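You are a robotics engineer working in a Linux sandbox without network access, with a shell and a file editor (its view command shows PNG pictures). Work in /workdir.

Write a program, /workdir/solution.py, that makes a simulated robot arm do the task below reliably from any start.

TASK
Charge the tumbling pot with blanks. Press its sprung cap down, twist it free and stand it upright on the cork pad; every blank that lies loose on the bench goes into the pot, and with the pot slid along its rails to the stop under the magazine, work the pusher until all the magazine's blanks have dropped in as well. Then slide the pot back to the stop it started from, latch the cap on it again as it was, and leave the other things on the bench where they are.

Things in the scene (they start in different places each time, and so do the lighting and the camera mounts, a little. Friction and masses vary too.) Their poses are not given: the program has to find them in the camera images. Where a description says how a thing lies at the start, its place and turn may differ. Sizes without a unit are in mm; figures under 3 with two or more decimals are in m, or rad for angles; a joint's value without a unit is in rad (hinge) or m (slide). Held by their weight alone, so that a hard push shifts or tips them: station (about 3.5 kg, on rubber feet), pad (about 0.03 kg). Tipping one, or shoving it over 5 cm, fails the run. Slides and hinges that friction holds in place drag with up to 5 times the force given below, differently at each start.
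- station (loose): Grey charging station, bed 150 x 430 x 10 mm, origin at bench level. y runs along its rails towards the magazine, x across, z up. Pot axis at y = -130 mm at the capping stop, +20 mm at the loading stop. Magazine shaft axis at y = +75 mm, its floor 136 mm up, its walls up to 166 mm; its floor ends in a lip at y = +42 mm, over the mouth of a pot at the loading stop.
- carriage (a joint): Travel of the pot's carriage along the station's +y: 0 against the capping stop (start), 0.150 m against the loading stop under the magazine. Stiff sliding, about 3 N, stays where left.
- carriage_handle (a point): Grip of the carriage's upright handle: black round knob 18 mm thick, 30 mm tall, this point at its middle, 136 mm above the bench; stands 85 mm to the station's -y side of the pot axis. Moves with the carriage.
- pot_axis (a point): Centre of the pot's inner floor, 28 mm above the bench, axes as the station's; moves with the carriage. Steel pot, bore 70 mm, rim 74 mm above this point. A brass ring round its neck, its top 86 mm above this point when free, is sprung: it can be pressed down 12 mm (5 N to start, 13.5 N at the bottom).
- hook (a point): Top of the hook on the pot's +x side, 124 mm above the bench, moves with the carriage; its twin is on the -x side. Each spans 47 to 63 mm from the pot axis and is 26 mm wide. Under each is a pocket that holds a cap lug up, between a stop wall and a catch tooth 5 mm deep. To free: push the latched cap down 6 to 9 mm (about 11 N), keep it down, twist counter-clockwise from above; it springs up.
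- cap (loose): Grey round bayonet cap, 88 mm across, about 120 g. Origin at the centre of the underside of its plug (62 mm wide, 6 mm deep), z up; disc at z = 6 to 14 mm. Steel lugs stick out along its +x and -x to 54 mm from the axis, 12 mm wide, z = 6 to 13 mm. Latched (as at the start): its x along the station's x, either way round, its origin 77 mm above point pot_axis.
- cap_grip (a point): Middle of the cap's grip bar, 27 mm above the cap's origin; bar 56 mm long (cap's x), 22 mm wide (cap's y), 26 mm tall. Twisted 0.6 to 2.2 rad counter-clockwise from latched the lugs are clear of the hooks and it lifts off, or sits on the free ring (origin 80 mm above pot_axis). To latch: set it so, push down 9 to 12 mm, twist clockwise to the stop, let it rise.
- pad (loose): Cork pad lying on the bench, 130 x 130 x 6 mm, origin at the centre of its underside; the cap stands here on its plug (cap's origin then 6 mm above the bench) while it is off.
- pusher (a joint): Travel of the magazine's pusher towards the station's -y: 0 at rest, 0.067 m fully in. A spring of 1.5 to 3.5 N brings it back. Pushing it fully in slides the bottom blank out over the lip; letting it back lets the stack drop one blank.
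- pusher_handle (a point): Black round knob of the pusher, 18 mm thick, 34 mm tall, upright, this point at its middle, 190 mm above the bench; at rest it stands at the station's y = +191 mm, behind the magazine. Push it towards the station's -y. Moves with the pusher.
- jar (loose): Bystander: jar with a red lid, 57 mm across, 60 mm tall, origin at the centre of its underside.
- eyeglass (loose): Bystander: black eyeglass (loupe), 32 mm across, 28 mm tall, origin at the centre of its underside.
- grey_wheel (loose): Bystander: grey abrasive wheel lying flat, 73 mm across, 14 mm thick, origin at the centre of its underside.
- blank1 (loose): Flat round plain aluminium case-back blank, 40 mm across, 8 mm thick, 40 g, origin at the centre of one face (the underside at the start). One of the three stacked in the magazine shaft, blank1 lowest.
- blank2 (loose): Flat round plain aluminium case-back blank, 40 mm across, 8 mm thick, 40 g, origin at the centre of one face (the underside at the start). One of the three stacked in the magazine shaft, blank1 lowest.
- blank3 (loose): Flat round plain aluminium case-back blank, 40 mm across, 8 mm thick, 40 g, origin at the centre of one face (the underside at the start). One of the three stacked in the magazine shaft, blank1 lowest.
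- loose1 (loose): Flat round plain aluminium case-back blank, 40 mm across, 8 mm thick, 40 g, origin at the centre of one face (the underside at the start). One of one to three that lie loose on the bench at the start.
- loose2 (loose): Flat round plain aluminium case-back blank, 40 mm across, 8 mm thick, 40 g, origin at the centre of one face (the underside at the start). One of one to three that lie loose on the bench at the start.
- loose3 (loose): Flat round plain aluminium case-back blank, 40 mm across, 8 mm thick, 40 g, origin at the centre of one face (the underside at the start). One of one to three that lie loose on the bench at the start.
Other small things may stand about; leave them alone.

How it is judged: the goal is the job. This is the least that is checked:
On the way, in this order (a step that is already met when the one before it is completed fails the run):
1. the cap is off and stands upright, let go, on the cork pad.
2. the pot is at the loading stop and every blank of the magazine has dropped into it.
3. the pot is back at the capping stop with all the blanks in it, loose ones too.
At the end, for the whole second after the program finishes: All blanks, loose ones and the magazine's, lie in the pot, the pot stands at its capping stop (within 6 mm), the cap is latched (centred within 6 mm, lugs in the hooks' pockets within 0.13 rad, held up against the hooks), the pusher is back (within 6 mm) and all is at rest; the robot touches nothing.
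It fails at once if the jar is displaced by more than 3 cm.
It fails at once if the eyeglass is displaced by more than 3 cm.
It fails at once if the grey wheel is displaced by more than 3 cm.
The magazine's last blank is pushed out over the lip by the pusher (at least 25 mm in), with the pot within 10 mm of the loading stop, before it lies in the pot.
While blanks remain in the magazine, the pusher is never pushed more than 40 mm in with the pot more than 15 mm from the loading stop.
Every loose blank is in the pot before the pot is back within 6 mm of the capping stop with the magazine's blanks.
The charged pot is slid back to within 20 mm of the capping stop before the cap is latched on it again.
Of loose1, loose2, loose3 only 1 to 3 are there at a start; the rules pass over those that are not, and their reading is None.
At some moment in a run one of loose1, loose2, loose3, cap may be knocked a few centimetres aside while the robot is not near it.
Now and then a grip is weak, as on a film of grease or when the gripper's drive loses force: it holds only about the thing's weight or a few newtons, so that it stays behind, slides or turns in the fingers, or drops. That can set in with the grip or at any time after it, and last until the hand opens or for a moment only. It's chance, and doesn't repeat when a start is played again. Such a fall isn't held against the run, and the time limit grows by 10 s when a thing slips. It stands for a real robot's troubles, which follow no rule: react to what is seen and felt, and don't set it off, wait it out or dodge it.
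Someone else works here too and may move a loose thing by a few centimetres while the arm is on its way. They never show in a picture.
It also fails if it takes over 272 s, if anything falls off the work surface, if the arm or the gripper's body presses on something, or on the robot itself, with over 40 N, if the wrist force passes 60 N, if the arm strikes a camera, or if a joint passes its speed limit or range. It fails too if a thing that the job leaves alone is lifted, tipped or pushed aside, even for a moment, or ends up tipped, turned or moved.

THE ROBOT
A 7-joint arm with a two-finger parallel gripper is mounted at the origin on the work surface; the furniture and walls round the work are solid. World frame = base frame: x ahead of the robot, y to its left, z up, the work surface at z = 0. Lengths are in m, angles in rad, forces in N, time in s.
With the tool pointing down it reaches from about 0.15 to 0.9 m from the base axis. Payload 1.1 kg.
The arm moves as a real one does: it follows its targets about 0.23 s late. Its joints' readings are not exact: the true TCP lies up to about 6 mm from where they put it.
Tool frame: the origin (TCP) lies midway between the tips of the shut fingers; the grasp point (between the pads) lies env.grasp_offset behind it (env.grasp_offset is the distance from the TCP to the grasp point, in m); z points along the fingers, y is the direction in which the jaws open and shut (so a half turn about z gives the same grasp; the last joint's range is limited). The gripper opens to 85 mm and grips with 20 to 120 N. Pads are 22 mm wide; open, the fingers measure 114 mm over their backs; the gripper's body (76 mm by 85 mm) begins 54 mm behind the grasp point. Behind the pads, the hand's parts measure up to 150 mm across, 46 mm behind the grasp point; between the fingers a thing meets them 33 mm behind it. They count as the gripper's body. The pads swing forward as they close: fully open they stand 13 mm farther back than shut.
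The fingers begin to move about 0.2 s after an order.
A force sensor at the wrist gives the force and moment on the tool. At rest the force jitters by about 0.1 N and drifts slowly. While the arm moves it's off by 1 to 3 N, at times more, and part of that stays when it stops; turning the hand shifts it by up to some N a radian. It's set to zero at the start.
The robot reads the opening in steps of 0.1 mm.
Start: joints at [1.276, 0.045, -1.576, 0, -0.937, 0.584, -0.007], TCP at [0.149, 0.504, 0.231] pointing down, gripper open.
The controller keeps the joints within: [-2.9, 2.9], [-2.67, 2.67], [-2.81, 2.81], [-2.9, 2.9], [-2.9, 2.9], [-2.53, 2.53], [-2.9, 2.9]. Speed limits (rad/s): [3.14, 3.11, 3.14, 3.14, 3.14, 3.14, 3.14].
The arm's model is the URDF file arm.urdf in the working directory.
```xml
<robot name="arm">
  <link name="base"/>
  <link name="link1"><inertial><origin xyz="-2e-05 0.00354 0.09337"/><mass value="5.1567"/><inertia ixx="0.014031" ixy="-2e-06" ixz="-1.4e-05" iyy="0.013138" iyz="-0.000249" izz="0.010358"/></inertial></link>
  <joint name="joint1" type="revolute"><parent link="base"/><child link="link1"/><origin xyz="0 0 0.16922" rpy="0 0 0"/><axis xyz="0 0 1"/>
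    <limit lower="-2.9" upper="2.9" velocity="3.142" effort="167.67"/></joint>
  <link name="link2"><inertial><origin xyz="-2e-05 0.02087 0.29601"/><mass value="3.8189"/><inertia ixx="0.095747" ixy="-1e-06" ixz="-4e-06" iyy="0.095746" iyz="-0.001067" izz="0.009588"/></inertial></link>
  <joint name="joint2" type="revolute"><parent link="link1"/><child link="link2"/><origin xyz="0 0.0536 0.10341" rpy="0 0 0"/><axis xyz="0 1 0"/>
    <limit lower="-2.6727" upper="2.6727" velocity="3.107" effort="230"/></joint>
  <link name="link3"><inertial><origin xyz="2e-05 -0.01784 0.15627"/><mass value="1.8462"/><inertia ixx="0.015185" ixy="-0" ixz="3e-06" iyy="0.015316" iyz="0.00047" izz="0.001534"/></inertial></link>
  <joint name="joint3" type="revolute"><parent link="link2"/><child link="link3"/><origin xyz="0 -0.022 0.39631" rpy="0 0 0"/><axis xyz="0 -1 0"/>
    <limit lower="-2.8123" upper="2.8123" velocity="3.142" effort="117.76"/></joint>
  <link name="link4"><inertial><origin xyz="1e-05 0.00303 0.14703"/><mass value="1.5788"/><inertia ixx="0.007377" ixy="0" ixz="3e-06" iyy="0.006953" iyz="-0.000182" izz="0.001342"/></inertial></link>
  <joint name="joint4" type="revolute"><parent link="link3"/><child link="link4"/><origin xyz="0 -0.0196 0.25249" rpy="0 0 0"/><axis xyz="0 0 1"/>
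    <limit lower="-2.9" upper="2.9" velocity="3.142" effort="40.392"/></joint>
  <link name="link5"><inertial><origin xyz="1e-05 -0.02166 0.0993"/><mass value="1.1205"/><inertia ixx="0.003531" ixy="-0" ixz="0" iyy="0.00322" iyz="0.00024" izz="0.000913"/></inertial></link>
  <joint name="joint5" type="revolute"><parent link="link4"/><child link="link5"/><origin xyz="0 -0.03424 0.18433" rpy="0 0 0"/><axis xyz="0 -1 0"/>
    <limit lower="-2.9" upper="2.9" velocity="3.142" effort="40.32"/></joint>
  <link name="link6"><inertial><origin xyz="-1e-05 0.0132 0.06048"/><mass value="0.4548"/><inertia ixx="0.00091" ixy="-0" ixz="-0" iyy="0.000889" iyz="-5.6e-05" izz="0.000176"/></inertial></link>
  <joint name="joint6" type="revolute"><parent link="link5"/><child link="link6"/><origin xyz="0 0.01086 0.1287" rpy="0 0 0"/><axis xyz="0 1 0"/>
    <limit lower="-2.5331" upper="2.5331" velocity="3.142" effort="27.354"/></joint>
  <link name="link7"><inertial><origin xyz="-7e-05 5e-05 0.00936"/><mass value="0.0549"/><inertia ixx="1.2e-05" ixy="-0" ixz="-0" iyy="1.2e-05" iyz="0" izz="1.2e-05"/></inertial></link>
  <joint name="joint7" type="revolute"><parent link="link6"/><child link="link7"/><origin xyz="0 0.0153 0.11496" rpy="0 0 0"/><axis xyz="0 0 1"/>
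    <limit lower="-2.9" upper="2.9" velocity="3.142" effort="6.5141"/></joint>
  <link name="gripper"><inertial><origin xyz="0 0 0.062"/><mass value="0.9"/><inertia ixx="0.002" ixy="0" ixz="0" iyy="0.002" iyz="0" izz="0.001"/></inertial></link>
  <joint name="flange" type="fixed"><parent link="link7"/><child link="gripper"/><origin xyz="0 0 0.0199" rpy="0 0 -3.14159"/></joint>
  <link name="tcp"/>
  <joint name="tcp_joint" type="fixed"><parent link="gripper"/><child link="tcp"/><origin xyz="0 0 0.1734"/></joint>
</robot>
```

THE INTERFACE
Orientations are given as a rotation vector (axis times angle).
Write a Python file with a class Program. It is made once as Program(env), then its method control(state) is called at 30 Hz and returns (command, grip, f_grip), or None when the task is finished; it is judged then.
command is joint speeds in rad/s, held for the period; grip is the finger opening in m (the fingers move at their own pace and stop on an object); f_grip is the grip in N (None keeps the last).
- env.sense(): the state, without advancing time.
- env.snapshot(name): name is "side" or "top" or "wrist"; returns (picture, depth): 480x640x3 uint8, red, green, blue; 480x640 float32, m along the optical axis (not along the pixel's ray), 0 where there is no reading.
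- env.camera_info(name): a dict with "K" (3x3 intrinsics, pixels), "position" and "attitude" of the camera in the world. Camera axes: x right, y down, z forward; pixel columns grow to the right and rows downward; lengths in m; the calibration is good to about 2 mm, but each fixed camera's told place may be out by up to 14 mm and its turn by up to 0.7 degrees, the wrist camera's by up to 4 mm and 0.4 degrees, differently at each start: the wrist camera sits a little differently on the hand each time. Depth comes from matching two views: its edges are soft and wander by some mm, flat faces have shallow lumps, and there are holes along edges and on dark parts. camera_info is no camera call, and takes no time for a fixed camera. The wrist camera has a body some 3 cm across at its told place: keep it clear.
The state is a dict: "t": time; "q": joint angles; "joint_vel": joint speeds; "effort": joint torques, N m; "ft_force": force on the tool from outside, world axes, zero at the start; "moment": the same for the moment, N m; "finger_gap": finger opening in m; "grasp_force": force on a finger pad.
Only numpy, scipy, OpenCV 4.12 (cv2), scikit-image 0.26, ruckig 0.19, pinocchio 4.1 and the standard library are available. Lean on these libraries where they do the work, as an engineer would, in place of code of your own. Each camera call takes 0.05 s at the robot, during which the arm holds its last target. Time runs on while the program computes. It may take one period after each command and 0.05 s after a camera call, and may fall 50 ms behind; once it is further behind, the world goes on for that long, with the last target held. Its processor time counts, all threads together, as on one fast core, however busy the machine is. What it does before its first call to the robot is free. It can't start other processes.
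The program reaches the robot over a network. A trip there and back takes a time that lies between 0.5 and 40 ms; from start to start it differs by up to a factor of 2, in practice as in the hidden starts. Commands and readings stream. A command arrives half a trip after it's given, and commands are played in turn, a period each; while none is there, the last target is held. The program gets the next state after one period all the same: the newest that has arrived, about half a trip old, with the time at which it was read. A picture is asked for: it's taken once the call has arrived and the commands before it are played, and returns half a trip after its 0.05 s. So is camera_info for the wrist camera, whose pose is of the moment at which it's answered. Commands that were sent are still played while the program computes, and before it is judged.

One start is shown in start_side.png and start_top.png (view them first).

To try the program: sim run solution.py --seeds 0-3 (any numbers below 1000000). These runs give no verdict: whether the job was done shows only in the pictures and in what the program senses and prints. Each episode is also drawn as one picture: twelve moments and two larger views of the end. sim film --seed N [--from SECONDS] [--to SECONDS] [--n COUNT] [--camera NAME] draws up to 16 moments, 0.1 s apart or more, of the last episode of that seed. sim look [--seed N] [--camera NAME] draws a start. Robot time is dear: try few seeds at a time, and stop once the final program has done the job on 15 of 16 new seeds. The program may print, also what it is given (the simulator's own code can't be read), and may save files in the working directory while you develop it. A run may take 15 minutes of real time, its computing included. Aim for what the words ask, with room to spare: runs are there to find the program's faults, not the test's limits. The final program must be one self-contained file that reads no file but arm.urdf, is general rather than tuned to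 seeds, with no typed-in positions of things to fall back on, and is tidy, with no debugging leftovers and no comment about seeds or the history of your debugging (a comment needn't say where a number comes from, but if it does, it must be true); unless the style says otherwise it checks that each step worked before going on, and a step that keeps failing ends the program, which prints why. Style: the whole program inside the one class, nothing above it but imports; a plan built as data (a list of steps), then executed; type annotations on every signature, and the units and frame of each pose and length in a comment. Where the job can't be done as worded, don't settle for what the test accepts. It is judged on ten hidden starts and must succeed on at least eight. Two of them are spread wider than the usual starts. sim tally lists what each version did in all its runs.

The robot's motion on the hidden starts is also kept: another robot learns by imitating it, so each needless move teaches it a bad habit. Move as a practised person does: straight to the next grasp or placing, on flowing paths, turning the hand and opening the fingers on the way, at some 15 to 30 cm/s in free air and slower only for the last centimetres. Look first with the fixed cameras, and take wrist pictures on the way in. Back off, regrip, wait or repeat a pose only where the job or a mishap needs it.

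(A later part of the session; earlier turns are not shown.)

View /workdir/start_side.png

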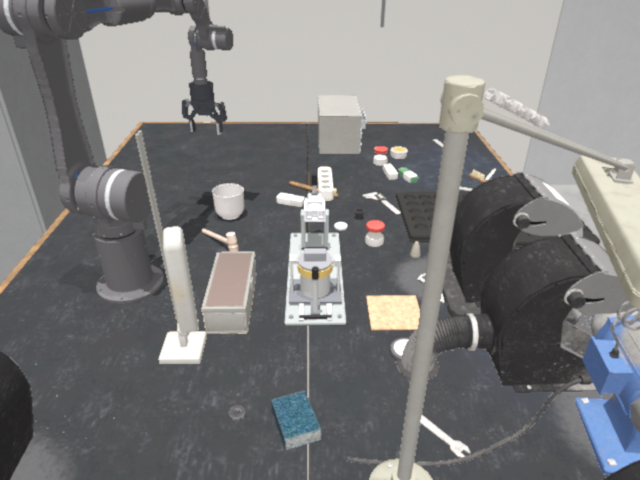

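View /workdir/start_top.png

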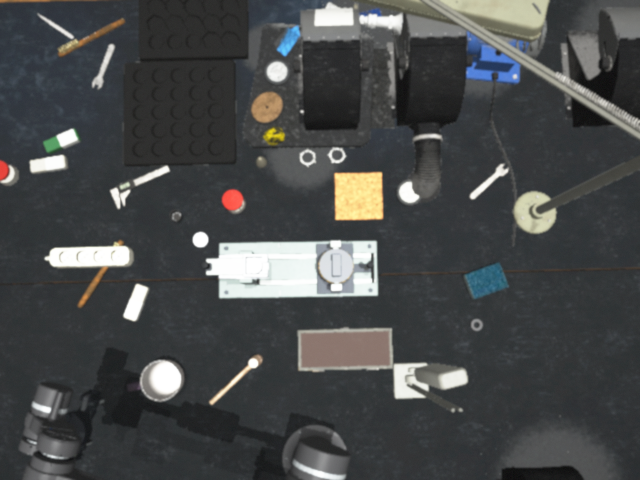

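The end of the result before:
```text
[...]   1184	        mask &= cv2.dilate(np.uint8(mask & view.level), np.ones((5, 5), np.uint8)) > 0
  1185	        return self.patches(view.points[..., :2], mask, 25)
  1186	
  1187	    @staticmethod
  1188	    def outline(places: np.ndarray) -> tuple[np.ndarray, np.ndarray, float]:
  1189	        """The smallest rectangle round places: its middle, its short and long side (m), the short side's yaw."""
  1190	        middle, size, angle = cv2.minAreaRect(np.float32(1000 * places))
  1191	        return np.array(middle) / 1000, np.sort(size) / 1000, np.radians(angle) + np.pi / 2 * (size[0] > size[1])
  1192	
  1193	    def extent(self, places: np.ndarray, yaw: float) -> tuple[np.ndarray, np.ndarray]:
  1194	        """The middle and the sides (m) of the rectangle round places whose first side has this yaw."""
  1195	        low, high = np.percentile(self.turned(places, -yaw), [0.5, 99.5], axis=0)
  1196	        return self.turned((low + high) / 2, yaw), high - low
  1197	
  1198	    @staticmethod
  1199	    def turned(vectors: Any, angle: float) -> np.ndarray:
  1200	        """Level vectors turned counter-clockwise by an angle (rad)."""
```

```bash
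cd /workdir && cat -n solution.py | sed -n 264,330p
```

```bash
cd /workdir && cat -n solution.py | sed -n 786,990p; sed -n '1198,$p' solution.py; cat rep.py; cat looks.txt | head -3
```

```text
   264	        yield from self.grasp_knob(self.handle, self.HANDLE_TOP)
   265	        way = np.sign(travel - self.TRAVEL / 2) * self.rails
   266	        start, pot = self.measured_pose()[:2], self.pot.place
   267	        distance, drag = max((travel - self.carriage()) * (way @ self.rails), 0.0), 0.0
   268	        self.forget(self.handle(), pot, 0.075)
   269	        origin = self.pose[:2] + way * ((start - self.pose[:2]) @ way)
   270	        self.aim_level(origin + way * (distance - 0.006), 0.17, 0.03 * way)
   271	        while True:
   272	            if (self.pose[:2] - origin) @ way > distance - 0.008:
   273	                self.aim_level(origin + way * (distance + 0.002 + self.FLEX * drag), 0.05)
   274	            yield from self.tick()
   275	            done, load = (self.measured_pose()[:2] - start) @ way, (self.unloaded - self.force())[:2] @ way
   276	            self.pot.place = pot + way * done
   277	            self.require(load < 26.0, "the carriage is blocked")
   278	            if done < distance - 0.005:
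   279	                drag += 0.2 * (load - drag)
   280	                self.bearing = np.clip(2.0 * drag - 4.0, 10.0, 24.0)
   281	            elif load > drag + 3.0:
   282	                break
   283	            if self.plane.arrived and np.abs(self.state["joint_vel"]).max() < 0.02:
   284	                break
   285	        self.aim_level(self.measured_pose()[:2], 0.05)
   286	        yield from self.release(0.044)
   287	        yield from self.rise(0.012)
   288	        self.require(abs(self.carriage() - travel) < 0.004, "the pot is not at the stop")
   289	
   290	    def empty_magazine(self) -> Motion:
   291	        """Work the pusher, looking into the shaft after each stroke.
   292	
   293	        Each blank is eased over the lip: one that is flung across the pot stands on edge against the wall.
   294	        """
   295	        yield from self.grasp_knob(self.pusher, self.PUSHER_TOP)
   296	        rest = self.pose[:2]
   297	        strokes = [(0.034, 0.15, 0.05), (self.STROKE + 0.002, 0.05, 0.0), (-0.001, 0.18, 0.0)]  # m in; m/s, at its end
   298	        for _ in range(7):
   299	            self.require(abs(self.carriage() - self.TRAVEL) < 0.008, "the pot is not under the magazine")
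   300	            reached = 0.0
   301	            for depth, speed, end_speed in strokes:
   302	                self.aim_level(rest - depth * self.rails, speed, -end_speed * self.rails)
   303	                while (depth - (rest - self.pose[:2]) @ self.rails > 0.002) if end_speed else not self.plane.arrived:
   304	                    yield from self.tick()
   305	                    slack = (self.state["finger_gap"] - self.held_gap) / 2
   306	                    reached = max(reached, (rest - self.measured_pose()[:2]) @ self.rails - slack)
   307	                    self.require(self.force()[:2] @ self.rails < 20.0, "the pusher is jammed")
   308	            yield from self.settle()
   309	            if self.magazine_is_empty(self.look()) and reached > 0.8 * self.STROKE:
   310	                yield from self.release(0.044)
   311	                return
   312	        raise self.Failed("blanks are still in the magazine")
   313	
   314	    def recap(self) -> Motion:
   315	        """Fetch the cap, seat it, press it, twist it to the stop and let it rise."""
   316	        if self.held != "cap":
   317	            if self.just_seen(self.cap) and self.cap_is_latched():
   318	                return
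   319	            yield from self.grasp_cap()
   320	        if not self.cap_is_on_pot():
   321	            yaw = self.latched_yaw() + self.TWIST
   322	            yield from self.travel(
   323	                lambda: np.array([*self.pot.place, self.cap_z(self.CAP_FREE + 0.002), yaw, 0]), looks=(0.10,), set_down=True)
   324	        yield from self.press_cap()
   325	        bottom = self.measured_pose()[2]
   326	        yield from self.twist_cap(-0.12)
   327	        self.plane.aim(self.plane.position + [0, 0, 0.02, 0], [self.CREEP, self.CREEP, 0.5, 0.5])
   328	        self.lift.aim([bottom - self.trim[2] + self.CAP_LATCHED - self.CAP_BOTTOMED + 0.001], [0.04])
   329	        while not self.lift.arrived:
   330	            yield from self.tick()
```

```text
   786	        cos, sin = np.cos(spots[:, 2:3]), np.sin(spots[:, 2:3])
   787	        row = (spots[:, :1] + cos * samples[0] - sin * samples[1] - self.MAP_CORNER[0]) / self.CELL
   788	        column = (spots[:, 1:2] + sin * samples[0] + cos * samples[1] - self.MAP_CORNER[1]) / self.CELL
   789	        return cv2.remap(heights, np.float32(column), np.float32(row), cv2.INTER_NEAREST)
   790	
   791	    def floors(self, path: np.ndarray) -> np.ndarray:
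   792	        """The lowest safe TCP z (m, world) at each spot (world x, y, yaw, lean) of a path."""
   793	        floors, leans = np.zeros(len(path)), np.round(path[:, 3], 1)
   794	        for lean in np.unique(leans):
   795	            samples, distance, underside = self.hand_outline(lean, self.MARGIN)
   796	            lowest = np.where(distance <= self.MARGIN, underside, np.inf).min(axis=0)
   797	            floors[leans == lean] = (self.heights_under(self.height_map, samples, path[leans == lean]) - lowest).max(axis=1)
   798	        return floors + self.bench + self.MARGIN
   799	
   800	    def floor_here(self) -> float:
   801	        """The lowest safe TCP z (m, world) where the hand now is."""
   802	        return float(self.floors(self.plane.position[None])[0])
   803	
   804	    def roomiest(self, poses: np.ndarray, cost: np.ndarray, place: np.ndarray, radius: float) -> np.ndarray:
   805	        """The pose with the most room round the hand less its cost (m); what is within radius (m) of place is ignored."""
   806	        enough, best, best_score = 0.02, poses[0], -np.inf
   807	        heights = self.height_map.copy()
   808	        self.draw(heights, place, place, radius, 0.0)
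   809	        cost = cost + (np.abs(poses[:, 3] - np.arctan2(poses[:, 1], poses[:, 0])) > 2.7)  # beyond the last joint's range
   810	        for lean in sorted(set(poses[:, 4]), key=abs):
   811	            group, group_cost = poses[poses[:, 4] == lean], cost[poses[:, 4] == lean]
   812	            if 2 * enough - group_cost.min() <= best_score:
   813	                continue
   814	            samples, distance, underside = self.hand_outline(lean, enough)
   815	            tops = self.heights_under(heights, samples, group[:, self.PLANE]) + self.bench - group[:, 2:3]
   816	            blocked = tops[:, None] > np.maximum(underside - 0.006, 0.004 - 0.011 * abs(lean))
   817	            room = np.where(blocked, np.float32(distance), np.float32(enough)).min(axis=(1, 2)).clip(0, enough)
   818	            overlap = 0.001 * np.sqrt((blocked & (distance == 0)).sum(axis=(1, 2)))  # m, roughly its depth
   819	            score = 2 * np.sqrt(room * enough) - 10 * overlap - group_cost
   820	            if score.max() > best_score:
   821	                best, best_score, self.room = group[score.argmax()], score.max(), (room - overlap)[score.argmax()]
   822	        return best
   823	
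   824	    def cells(self, places: np.ndarray) -> np.ndarray:
   825	        """The height map's (row, column) for places."""
   826	        return np.clip(np.rint((places - self.MAP_CORNER) / self.CELL), 0, np.array(self.MAP_SHAPE) - 1).astype(int)
   827	
   828	    def rasterise(self, points: np.ndarray) -> np.ndarray:
   829	        """The greatest height (m) of these points (place and height) in each cell; NaN where there is none."""
   830	        points = points[np.isfinite(points[..., 2])]
   831	        heights = np.full(self.MAP_SHAPE, -1.0, np.float32)
   832	        np.maximum.at(heights.reshape(-1), self.cells(points[:, :2]) @ [self.MAP_SHAPE[1], 1], np.float32(points[:, 2]))
   833	        return np.where(heights > -1.0, heights, np.float32(np.nan))
   834	
   835	    def draw(self, heights: np.ndarray, start: np.ndarray, end: np.ndarray, radius: float, height: float) -> None:
   836	        """Set a map to this height (m) within radius (m) of the line between two places."""
   837	        cv2.line(heights, self.cells(start)[::-1].tolist(), self.cells(end)[::-1].tolist(), height,
   838	                 round(2 * radius / self.CELL))
   839	
   840	    def forget(self, start: np.ndarray, end: np.ndarray, radius: float) -> None:
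   841	        """Drop the wrist camera's heights within radius (m) of the line between two places: things there are moving."""
   842	        self.draw(self.fine_map, start, end, radius, np.nan)
   843	        self.update_height_map()
   844	
   845	    def update_height_map(self) -> None:
   846	        """Join both cameras' heights (the wrist's where things are low), and draw in the station's model."""
   847	        coarse = np.roll(self.coarse_map, np.rint(self.top_error / self.CELL).astype(int), axis=(0, 1))
   848	        heights = np.where(np.isnan(self.fine_map) | (coarse > 0.07), np.fmax(coarse, self.fine_map), self.fine_map)
   849	        model, hook = np.zeros_like(heights), self.turned([0.052, 0], self.yaw)
   850	        self.draw(model, self.pot.place, self.pot.place, 0.044, self.RING_TOP)
   851	        self.draw(model, self.pot.place - hook, self.pot.place + hook, 0.012, self.HOOK_TOP)
   852	        self.draw(model, self.handle(), self.handle(), 0.008, self.HANDLE_TOP)
   853	        self.draw(model, self.along_rails(0.07), self.along_rails(0.15), 0.030, self.MAGAZINE_TOP)
   854	        self.draw(model, self.pusher(), self.pusher(), 0.008, self.PUSHER_TOP)
   855	        self.height_map = np.maximum(heights, model)
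   856	
   857	    # ------------------------------------------------------------------ the top camera
   858	
   859	    def survey(self) -> None:
   860	        """Find everything roughly with the top camera, and correct the wrist camera's mount."""
   861	        self.calibrate_wrist_camera()
   862	        view, flat = self.look_from_top()
   863	        self.find_station(view, flat)
   864	        cork = [cv2.minAreaRect(patch) for patch in self.patches(flat, self.is_cork(view) & ~(view.points[..., 2] > 0.025), 200)]
   865	        cork = [rect for rect in cork if 0.09 < min(rect[1]) and max(rect[1]) < 0.15]
   866	        self.require(len(cork) > 0, "the cork pad is not to be seen")
   867	        middle, _, angle = max(cork, key=lambda rect: min(rect[1]))
   868	        self.pad = self.Thing(np.array(middle), self.PAD_TOP, np.radians(angle))
   869	        self.blanks = self.white_discs(view, flat)
   870	
   871	        self.tool(self.state["q"])
   872	        arm = np.array([frame.translation[:2] for frame in self.data.oMi])
   873	        on_arm = np.zeros(self.MAP_SHAPE, np.float32)
   874	        for start, end in zip(arm, arm[1:]):
   875	            self.draw(on_arm, start, end, 0.14, 1.0)
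   876	        heights = np.nan_to_num(self.rasterise(view.points))
   877	        self.coarse_map = np.where((heights < 0.015) | (on_arm > 0) & (heights > 0.15), np.float32(0), heights)
   878	        self.draw(self.coarse_map, self.handle(), self.pusher(), 0.08, 0.0)  # the station comes from its model
   879	        self.update_height_map()
   880	
   881	    def look_from_top(self) -> tuple[View, np.ndarray]:
   882	        """A top view, and for each pixel the place at which its ray is at a blank's height."""
   883	        info = self.env.camera_info("top")
   884	        picture, depth = self.env.snapshot("top")
   885	        rays = self.pixel_rays(info["K"]) @ np.float32(Rotation.from_rotvec(info["attitude"]).as_matrix().T)
   886	        depth = self.cleaned(depth, 0.04)
   887	        rotation, bench = self.fit_bench(rays * depth[..., None], -info["position"][2], 0.03)
   888	        rays = rays @ rotation.T
   889	        origin = np.float32([*(info["position"][:2] + self.top_error), -bench])
   890	        flat = origin[:2] + rays[..., :2] * (self.BLANK_THICKNESS - origin[2]) / rays[..., 2:]
   891	        hsv = cv2.cvtColor(picture, cv2.COLOR_RGB2HSV)
   892	        return self.View(origin + rays * depth[..., None], hsv, np.isfinite(depth), self.state["t"], origin), flat
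   893	
   894	    def find_station(self, view: View, flat: np.ndarray) -> None:
   895	        """The bed is the pale rectangle of the right size; the magazine and pusher stand at its +y end."""
   896	        pale = (view.hsv[..., 2] > 1.5 * np.median(view.hsv[..., 2]) + 10) & ~self.is_cork(view)
   897	        filled = cv2.morphologyEx(np.uint8(pale), cv2.MORPH_CLOSE, np.ones((5, 5), np.uint8))
   898	        cv2.drawContours(filled, cv2.findContours(filled, cv2.RETR_EXTERNAL, cv2.CHAIN_APPROX_SIMPLE)[0], -1, 1, -1)
   899	        wide = cv2.morphologyEx(filled, cv2.MORPH_OPEN, cv2.getStructuringElement(cv2.MORPH_ELLIPSE, (35, 35)))
   900	        rects = [self.outline(patch) for patch in self.patches(flat, wide, 2000)]
   901	        rects = [rect for rect in rects if np.abs(rect[1] - self.BED_SIZE).max() < 0.04]
   902	        self.require(len(rects) > 0, "the station is not to be seen")
   903	        middle, _, yaw = min(rects, key=lambda rect: np.abs(rect[1] - self.BED_SIZE).max())
   904	        ends = [np.mean(view.points[self.near(view, middle + self.turned([0, y], yaw), 0.02)][:, 2]) for y in (0.175, -0.175)]
   905	        self.yaw = self.wrapped(yaw + np.pi * (ends[0] < ends[1]), 2 * np.pi)
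   906	        self.magazine = self.Thing(middle + (self.MAGAZINE_Y - self.BED_Y) * self.rails, self.MAGAZINE_TOP)
   907	        self.pot = self.Thing(self.along_rails(self.POT_AT_CAPPING), self.RING_TOP)
   908	        self.cap = self.Thing(self.pot.place, self.CAP_LATCHED + self.BAR_TOP, self.yaw)
   909	
   910	    def white_discs(self, view: View, flat: np.ndarray) -> list[Thing]:
   911	        """What looks from the top like a blank on the bench, within the arm's reach, in full light or in shade."""
   912	        discs, dark = [], np.median(view.hsv[..., 2])
   913	        for threshold in (0.5 * dark + 110, 0.8 * dark + 70):
   914	            bright = (view.hsv[..., 2] > threshold) & (view.hsv[..., 1] < 35)
   915	            for patch in self.patches(np.dstack([flat, view.points[..., 2]]), bright, 100, 300):
   916	                places = np.ascontiguousarray(patch[:, :2])
   917	                middle, radius = cv2.minEnclosingCircle(places)
   918	                roundness = np.sqrt(2 * places.var(axis=0).sum()) / radius
   919	                solid = np.linalg.norm(places - middle, axis=1).min() < 0.004
   920	                new = all(np.linalg.norm(disc.place - middle) > 0.02 for disc in discs)
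   921	                low = np.mean(patch[:, 2] < 0.022) > 0.5
   922	                if 0.017 < radius < 0.0235 and roundness > 0.92 and solid and new and low and np.hypot(*middle) < 0.85:
   923	                    discs.append(self.Thing(np.array(middle), self.BLANK_THICKNESS))
   924	        return discs
   925	
   926	    def add_blanks_from_top(self) -> None:
   927	        known = [blank.place for blank in self.blanks] + self.dismissed
   928	        self.blanks += [disc for disc in self.white_discs(*self.look_from_top())
   929	                        if all(np.linalg.norm(disc.place - place) > 0.03 for place in known)]
   930	
   931	    # ------------------------------------------------------------------ the wrist camera
   932	
   933	    def calibrate_wrist_camera(self) -> None:
   934	        """Shift the told mount so that the open fingers' pads appear where they are in the tool frame."""
   935	        info = self.env.camera_info("wrist")
   936	        picture, depth = self.env.snapshot("wrist")
   937	        told = self.tool(self.state["q"]).inverse() * pin.SE3(pin.exp3(info["attitude"]), info["position"])
   938	        rays = self.pixel_rays(info["K"]) @ np.float32(told.rotation.T)
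   939	        x, y, z = (rays * depth[..., None] + told.translation)[depth > 0].T
   940	        grey = np.float32(cv2.cvtColor(picture, cv2.COLOR_RGB2GRAY))
   941	        beside_pads = (z > -0.042) & (z < -0.024)
   942	        faces, flanks, tips = [], [], []
   943	        for side in (-1, 1):
   944	            inner = beside_pads & (np.abs(x) < 0.005) & (np.abs(side * y - self.state["finger_gap"] / 2) < 0.006)
   945	            self.require(inner.sum() > 30, "the fingers are not to be seen in the wrist picture")
   946	            faces.append(np.median(y[inner]))
   947	            flank_y = faces[-1] + side * 0.004
   948	            flanks.append(np.median(x[beside_pads & (np.abs(y - flank_y) < 0.0015) & (x > 0.003)]))
   949	            along = np.arange(-0.024, -0.008, 0.0002)
   950	            line = np.stack([np.full_like(along, flanks[-1]), np.full_like(along, flank_y), along], axis=1)
   951	            pixels = (line - told.translation) @ told.rotation @ info["K"].T
   952	            shade = cv2.remap(grey, np.float32(pixels[None, :, :2] / pixels[None, :, 2:]), None, cv2.INTER_LINEAR)[0]
   953	            fall = shade[:-10] - shade[10:]
   954	            tips.append((fall.max(), along[5 + fall.argmax()]))
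   955	        error = np.array([np.mean(flanks) - 0.010, np.mean(faces), max(tips)[1] + 0.0157])
   956	        self.mount = told.translation - np.clip(error, -0.006, 0.006)  # m, the camera in the tool frame
   957	        self.wrist_rays = np.ascontiguousarray(rays[::2, ::2])  # tool frame, per m of depth
   958	
   959	    def look(self) -> View:
   960	        """Take a wrist picture, moving or not, and update all that is known from it."""
   961	        picture, depth = self.env.snapshot("wrist")
   962	        self.state = self.env.sense()
   963	        self.history.append(self.state)
   964	        times = [state["t"] for state in self.history]
   965	        in_transit = np.clip(times[-1] - times[-2] - self.EXPOSURE, 0.0, 0.02)  # part of it came after the picture
   966	        taken = times[-1] - self.EXPOSURE - 0.4 * in_transit
   967	        joints = [np.interp(taken, times, angles) for angles in zip(*(state["q"] for state in self.history))]
   968	        view = self.wrist_view(picture, depth, self.tool(np.array(joints)))
   969	        self.see_station(view)
   970	        self.see_pad(view)
   971	        self.see_cap_and_blanks(view)
   972	        seen = self.rasterise(view.points)
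   973	        self.fine_map = np.where(np.isnan(seen) | (self.fine_map > 0.07), np.fmax(seen, self.fine_map), seen)
   974	        self.update_height_map()
   975	        return view
   976	
   977	    def wrist_view(self, picture: np.ndarray, depth: np.ndarray, tool: pin.SE3) -> View:
   978	        """Turn a wrist picture into points, levelled on the bench, without the hand and what it holds."""
   979	        depth = self.cleaned(depth, 0.012)[::2, ::2]
   980	        in_tool = self.wrist_rays * depth[..., None] + np.float32(self.mount)
   981	        x, y, z = np.moveaxis(in_tool, -1, 0)
   982	        own = (z < 0.003) & (np.abs(x) < 0.026) & (np.abs(y) < 0.08) | (z < -0.06) & (np.hypot(x, y) < 0.09)
   983	        if self.held == "cap":
   984	            disc = z[(np.abs(np.hypot(x, y) - 0.036) < 0.005) & (x > 0.02) & (np.abs(z - 0.012) < 0.02)]
   985	            self.hang = float(np.median(disc)) if len(disc) > 30 else self.hang
   986	        if self.held in ("cap", "blank"):
   987	            own |= (z < 0.035) & (np.hypot(x, y) < (0.064 if self.held == "cap" else 0.03))
   988	        in_tool[cv2.dilate(np.uint8(own), np.ones((3, 3), np.uint8)) > 0] = np.nan
   989	        rotation, bench = self.fit_bench(in_tool @ np.float32(tool.rotation.T), self.bench - tool.translation[2], 0.012)
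   990	        trust = 0.4 if abs(self.lift.velocity[0]) > 0.08 else 1.0  # a picture's time is uncertain by some ms
    @staticmethod
    def turned(vectors: Any, angle: float) -> np.ndarray:
        """Level vectors turned counter-clockwise by an angle (rad)."""
        return np.asarray(vectors) @ np.array([[np.cos(angle), np.sin(angle)], [-np.sin(angle), np.cos(angle)]])

    @staticmethod
    def wrapped(angle: float, period: float) -> float:
        """An angle (rad) brought within half a period of zero."""
        return (angle + period / 2) % period - period / 2
from lib import *
import solution
def prog(d):
    p=solution.Program(None);K=d['infos'][0][1]['K'];p.state=d['log'][0][0];p.history.append(p.state);p.prepare_arm()
    X=np.linalg.inv(fk(d['log'][0][0]['q']))@T_of(d['infos'][0][1])
    p.mount=d['mount'][0];p.wrist_rays=(p.pixel_rays(K)@np.float32(X[:3,:3].T))[::2,::2].copy();p.K=K;return p
def view(p,d,l):
    p.held=l['held'];p.bench=l['bench'];p.yaw=l['yaw'];p.state=dict(p.state,t=l['t']);return p.wrist_view(*snap(d,l['i']),pin.SE3(l['tool']))
def keys(): return [k[6:-8] for k in sorted(glob.glob('data/r*/log.pkl'),key=os.path.getmtime)]
class TopEnv:
    def __init__(s,d,i=1): s.d=d;s.i=i
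    def camera_info(s,n): return s.d['infos'][1][1]
    def snapshot(s,n): return snap(s.d,s.i)
def piles(ks,out='m.png'):
  rows=[]
  for k in ks:
    d=load(k);p=prog(d);te=[t for t,n in d['events'] if 'back to' in n]
    if not te: continue
    row=[]
    for l in [l for l in d['looks'] if l['t']>te[0] and l['things']['pot']['seen']==l['t']][:3]:
        v=view(p,d,l);c=l['things']['pot']['place'];m=p.near(v,c,.045)&(abs(v.points[...,2]-.114)<.003)
        r,cc=np.int32(np.argwhere(m).mean(0)*2);im=np.pad(snap(d,l['i'])[0][...,::-1],((80,80),(80,80),(0,0)))[r:r+160,cc:cc+160]
        z=np.where(p.near(v,c,.032),v.points[...,2]-.028,np.nan);h=np.pad(cv2.resize(hm(z,0,.09),(640,480),interpolation=0),((80,80),(80,80),(0,0)))[r:r+160,cc:cc+160]
        t=np.hstack([im,h]).copy();cv2.putText(t,'%s %.0f'%(k[:6],np.nanpercentile(z,99)*1e3),(162,14),0,.5,(255,255,255));row.append(t)
    rows.append(np.hstack(row+[np.zeros((160,320,3),np.uint8)]*(3-len(row))))
  if len(rows)%2: rows.append(rows[0]*0)
  cv2.imwrite(out,np.vstack([np.hstack(rows[i:i+2]) for i in range(0,len(rows),2)]))
def summary(ks):
  for k in ks:
    d=load(k);l=d['looks'][-1];T=l['things'];c,p_=T['cap'],T['pot'];r=np.array([-np.sin(l['yaw']),np.cos(l['yaw'])])
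    tw=(c['yaw']-l['yaw']+np.pi/2)%np.pi-np.pi/2
    gaps=[]
    for t,n in d['events']:
        if n=='press_cap':
            t2=[a for a,b in d['events'] if a>t][0];s=[x for x in d['log'] if x[0]['t']>=t2][0];gaps.append('%.1fs h%.1f'%(t2-t,(s[2][2]-s[4])*1e3))
    m0=[x['things']['mag']['place'] for x in d['looks'] if x['things']['mag']['seen']>0]
    print(k,'t %.1f'%l['t'],'off',((c['place']-p_['place'])*1e3).round(1),'top %.1f tilt %.3f twist %.3f car %.1f fill %.0f'%(c['top']*1e3,np.hypot(*c['normal']),tw,((p_['place']-T['mag']['place'])@r+.202)*1e3,l['fill']*1e3),'station moved',((m0[-1]-m0[0])*1e3).round(1),gaps)
def ends(ks,out='m2.png'):
  ims=[]
  for k in ks:
    d=load(k);top=snap(d,len(d['snapnames'])-1)[0][130:370,90:540,::-1];w=cv2.resize(snap(d,d['looks'][-1]['i'])[0][...,::-1],(320,240))[:,60:250]
    t=np.hstack([top,w]).copy();cv2.putText(t,k,(5,15),0,.5,(0,255,255));ims.append(t)
  while len(ims)%3: ims.append(ims[0]*0)
  cv2.imwrite(out,np.vstack([np.hstack(ims[i:i+3]) for i in range(0,len(ims),3)]))
class ReplayEnv:
    def __init__(s,d): s.d=d;s.i=0
    def camera_info(s,n): return s.d['infos'][0 if n=='wrist' else 1][1]
    def snapshot(s,n): s.i+=1;return snap(s.d,s.i-1)
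    def sense(s): return s.st
def replay(d):
    e=ReplayEnv(d);p=solution.Program(e);p.state=d['log'][0][0];p.history.append(p.state);p.prepare_arm();p.survey();wv=p.wrist_view
    for l in d['looks']:
        x=[x for x in d['log'] if x[0]['t']<l['t']][-1];e.i=l['i'];e.st=dict(x[0],t=l['t']);p.held=l['held'];p.plane.halt(x[1][p.PLANE]);p.lift.halt(x[1][[2]])
        if l['held']=='cap' and not getattr(p,'_f',0): p._f=1;p.forget(p.pot.place,p.pot.place,.046)
        p.wrist_view=lambda a,b,c:wv(a,b,pin.SE3(l['tool']));p.look();yield p,l
/workdir/pics/look_29.png
/workdir/pics/look_30.png
/workdir/pics/look_31.png
```

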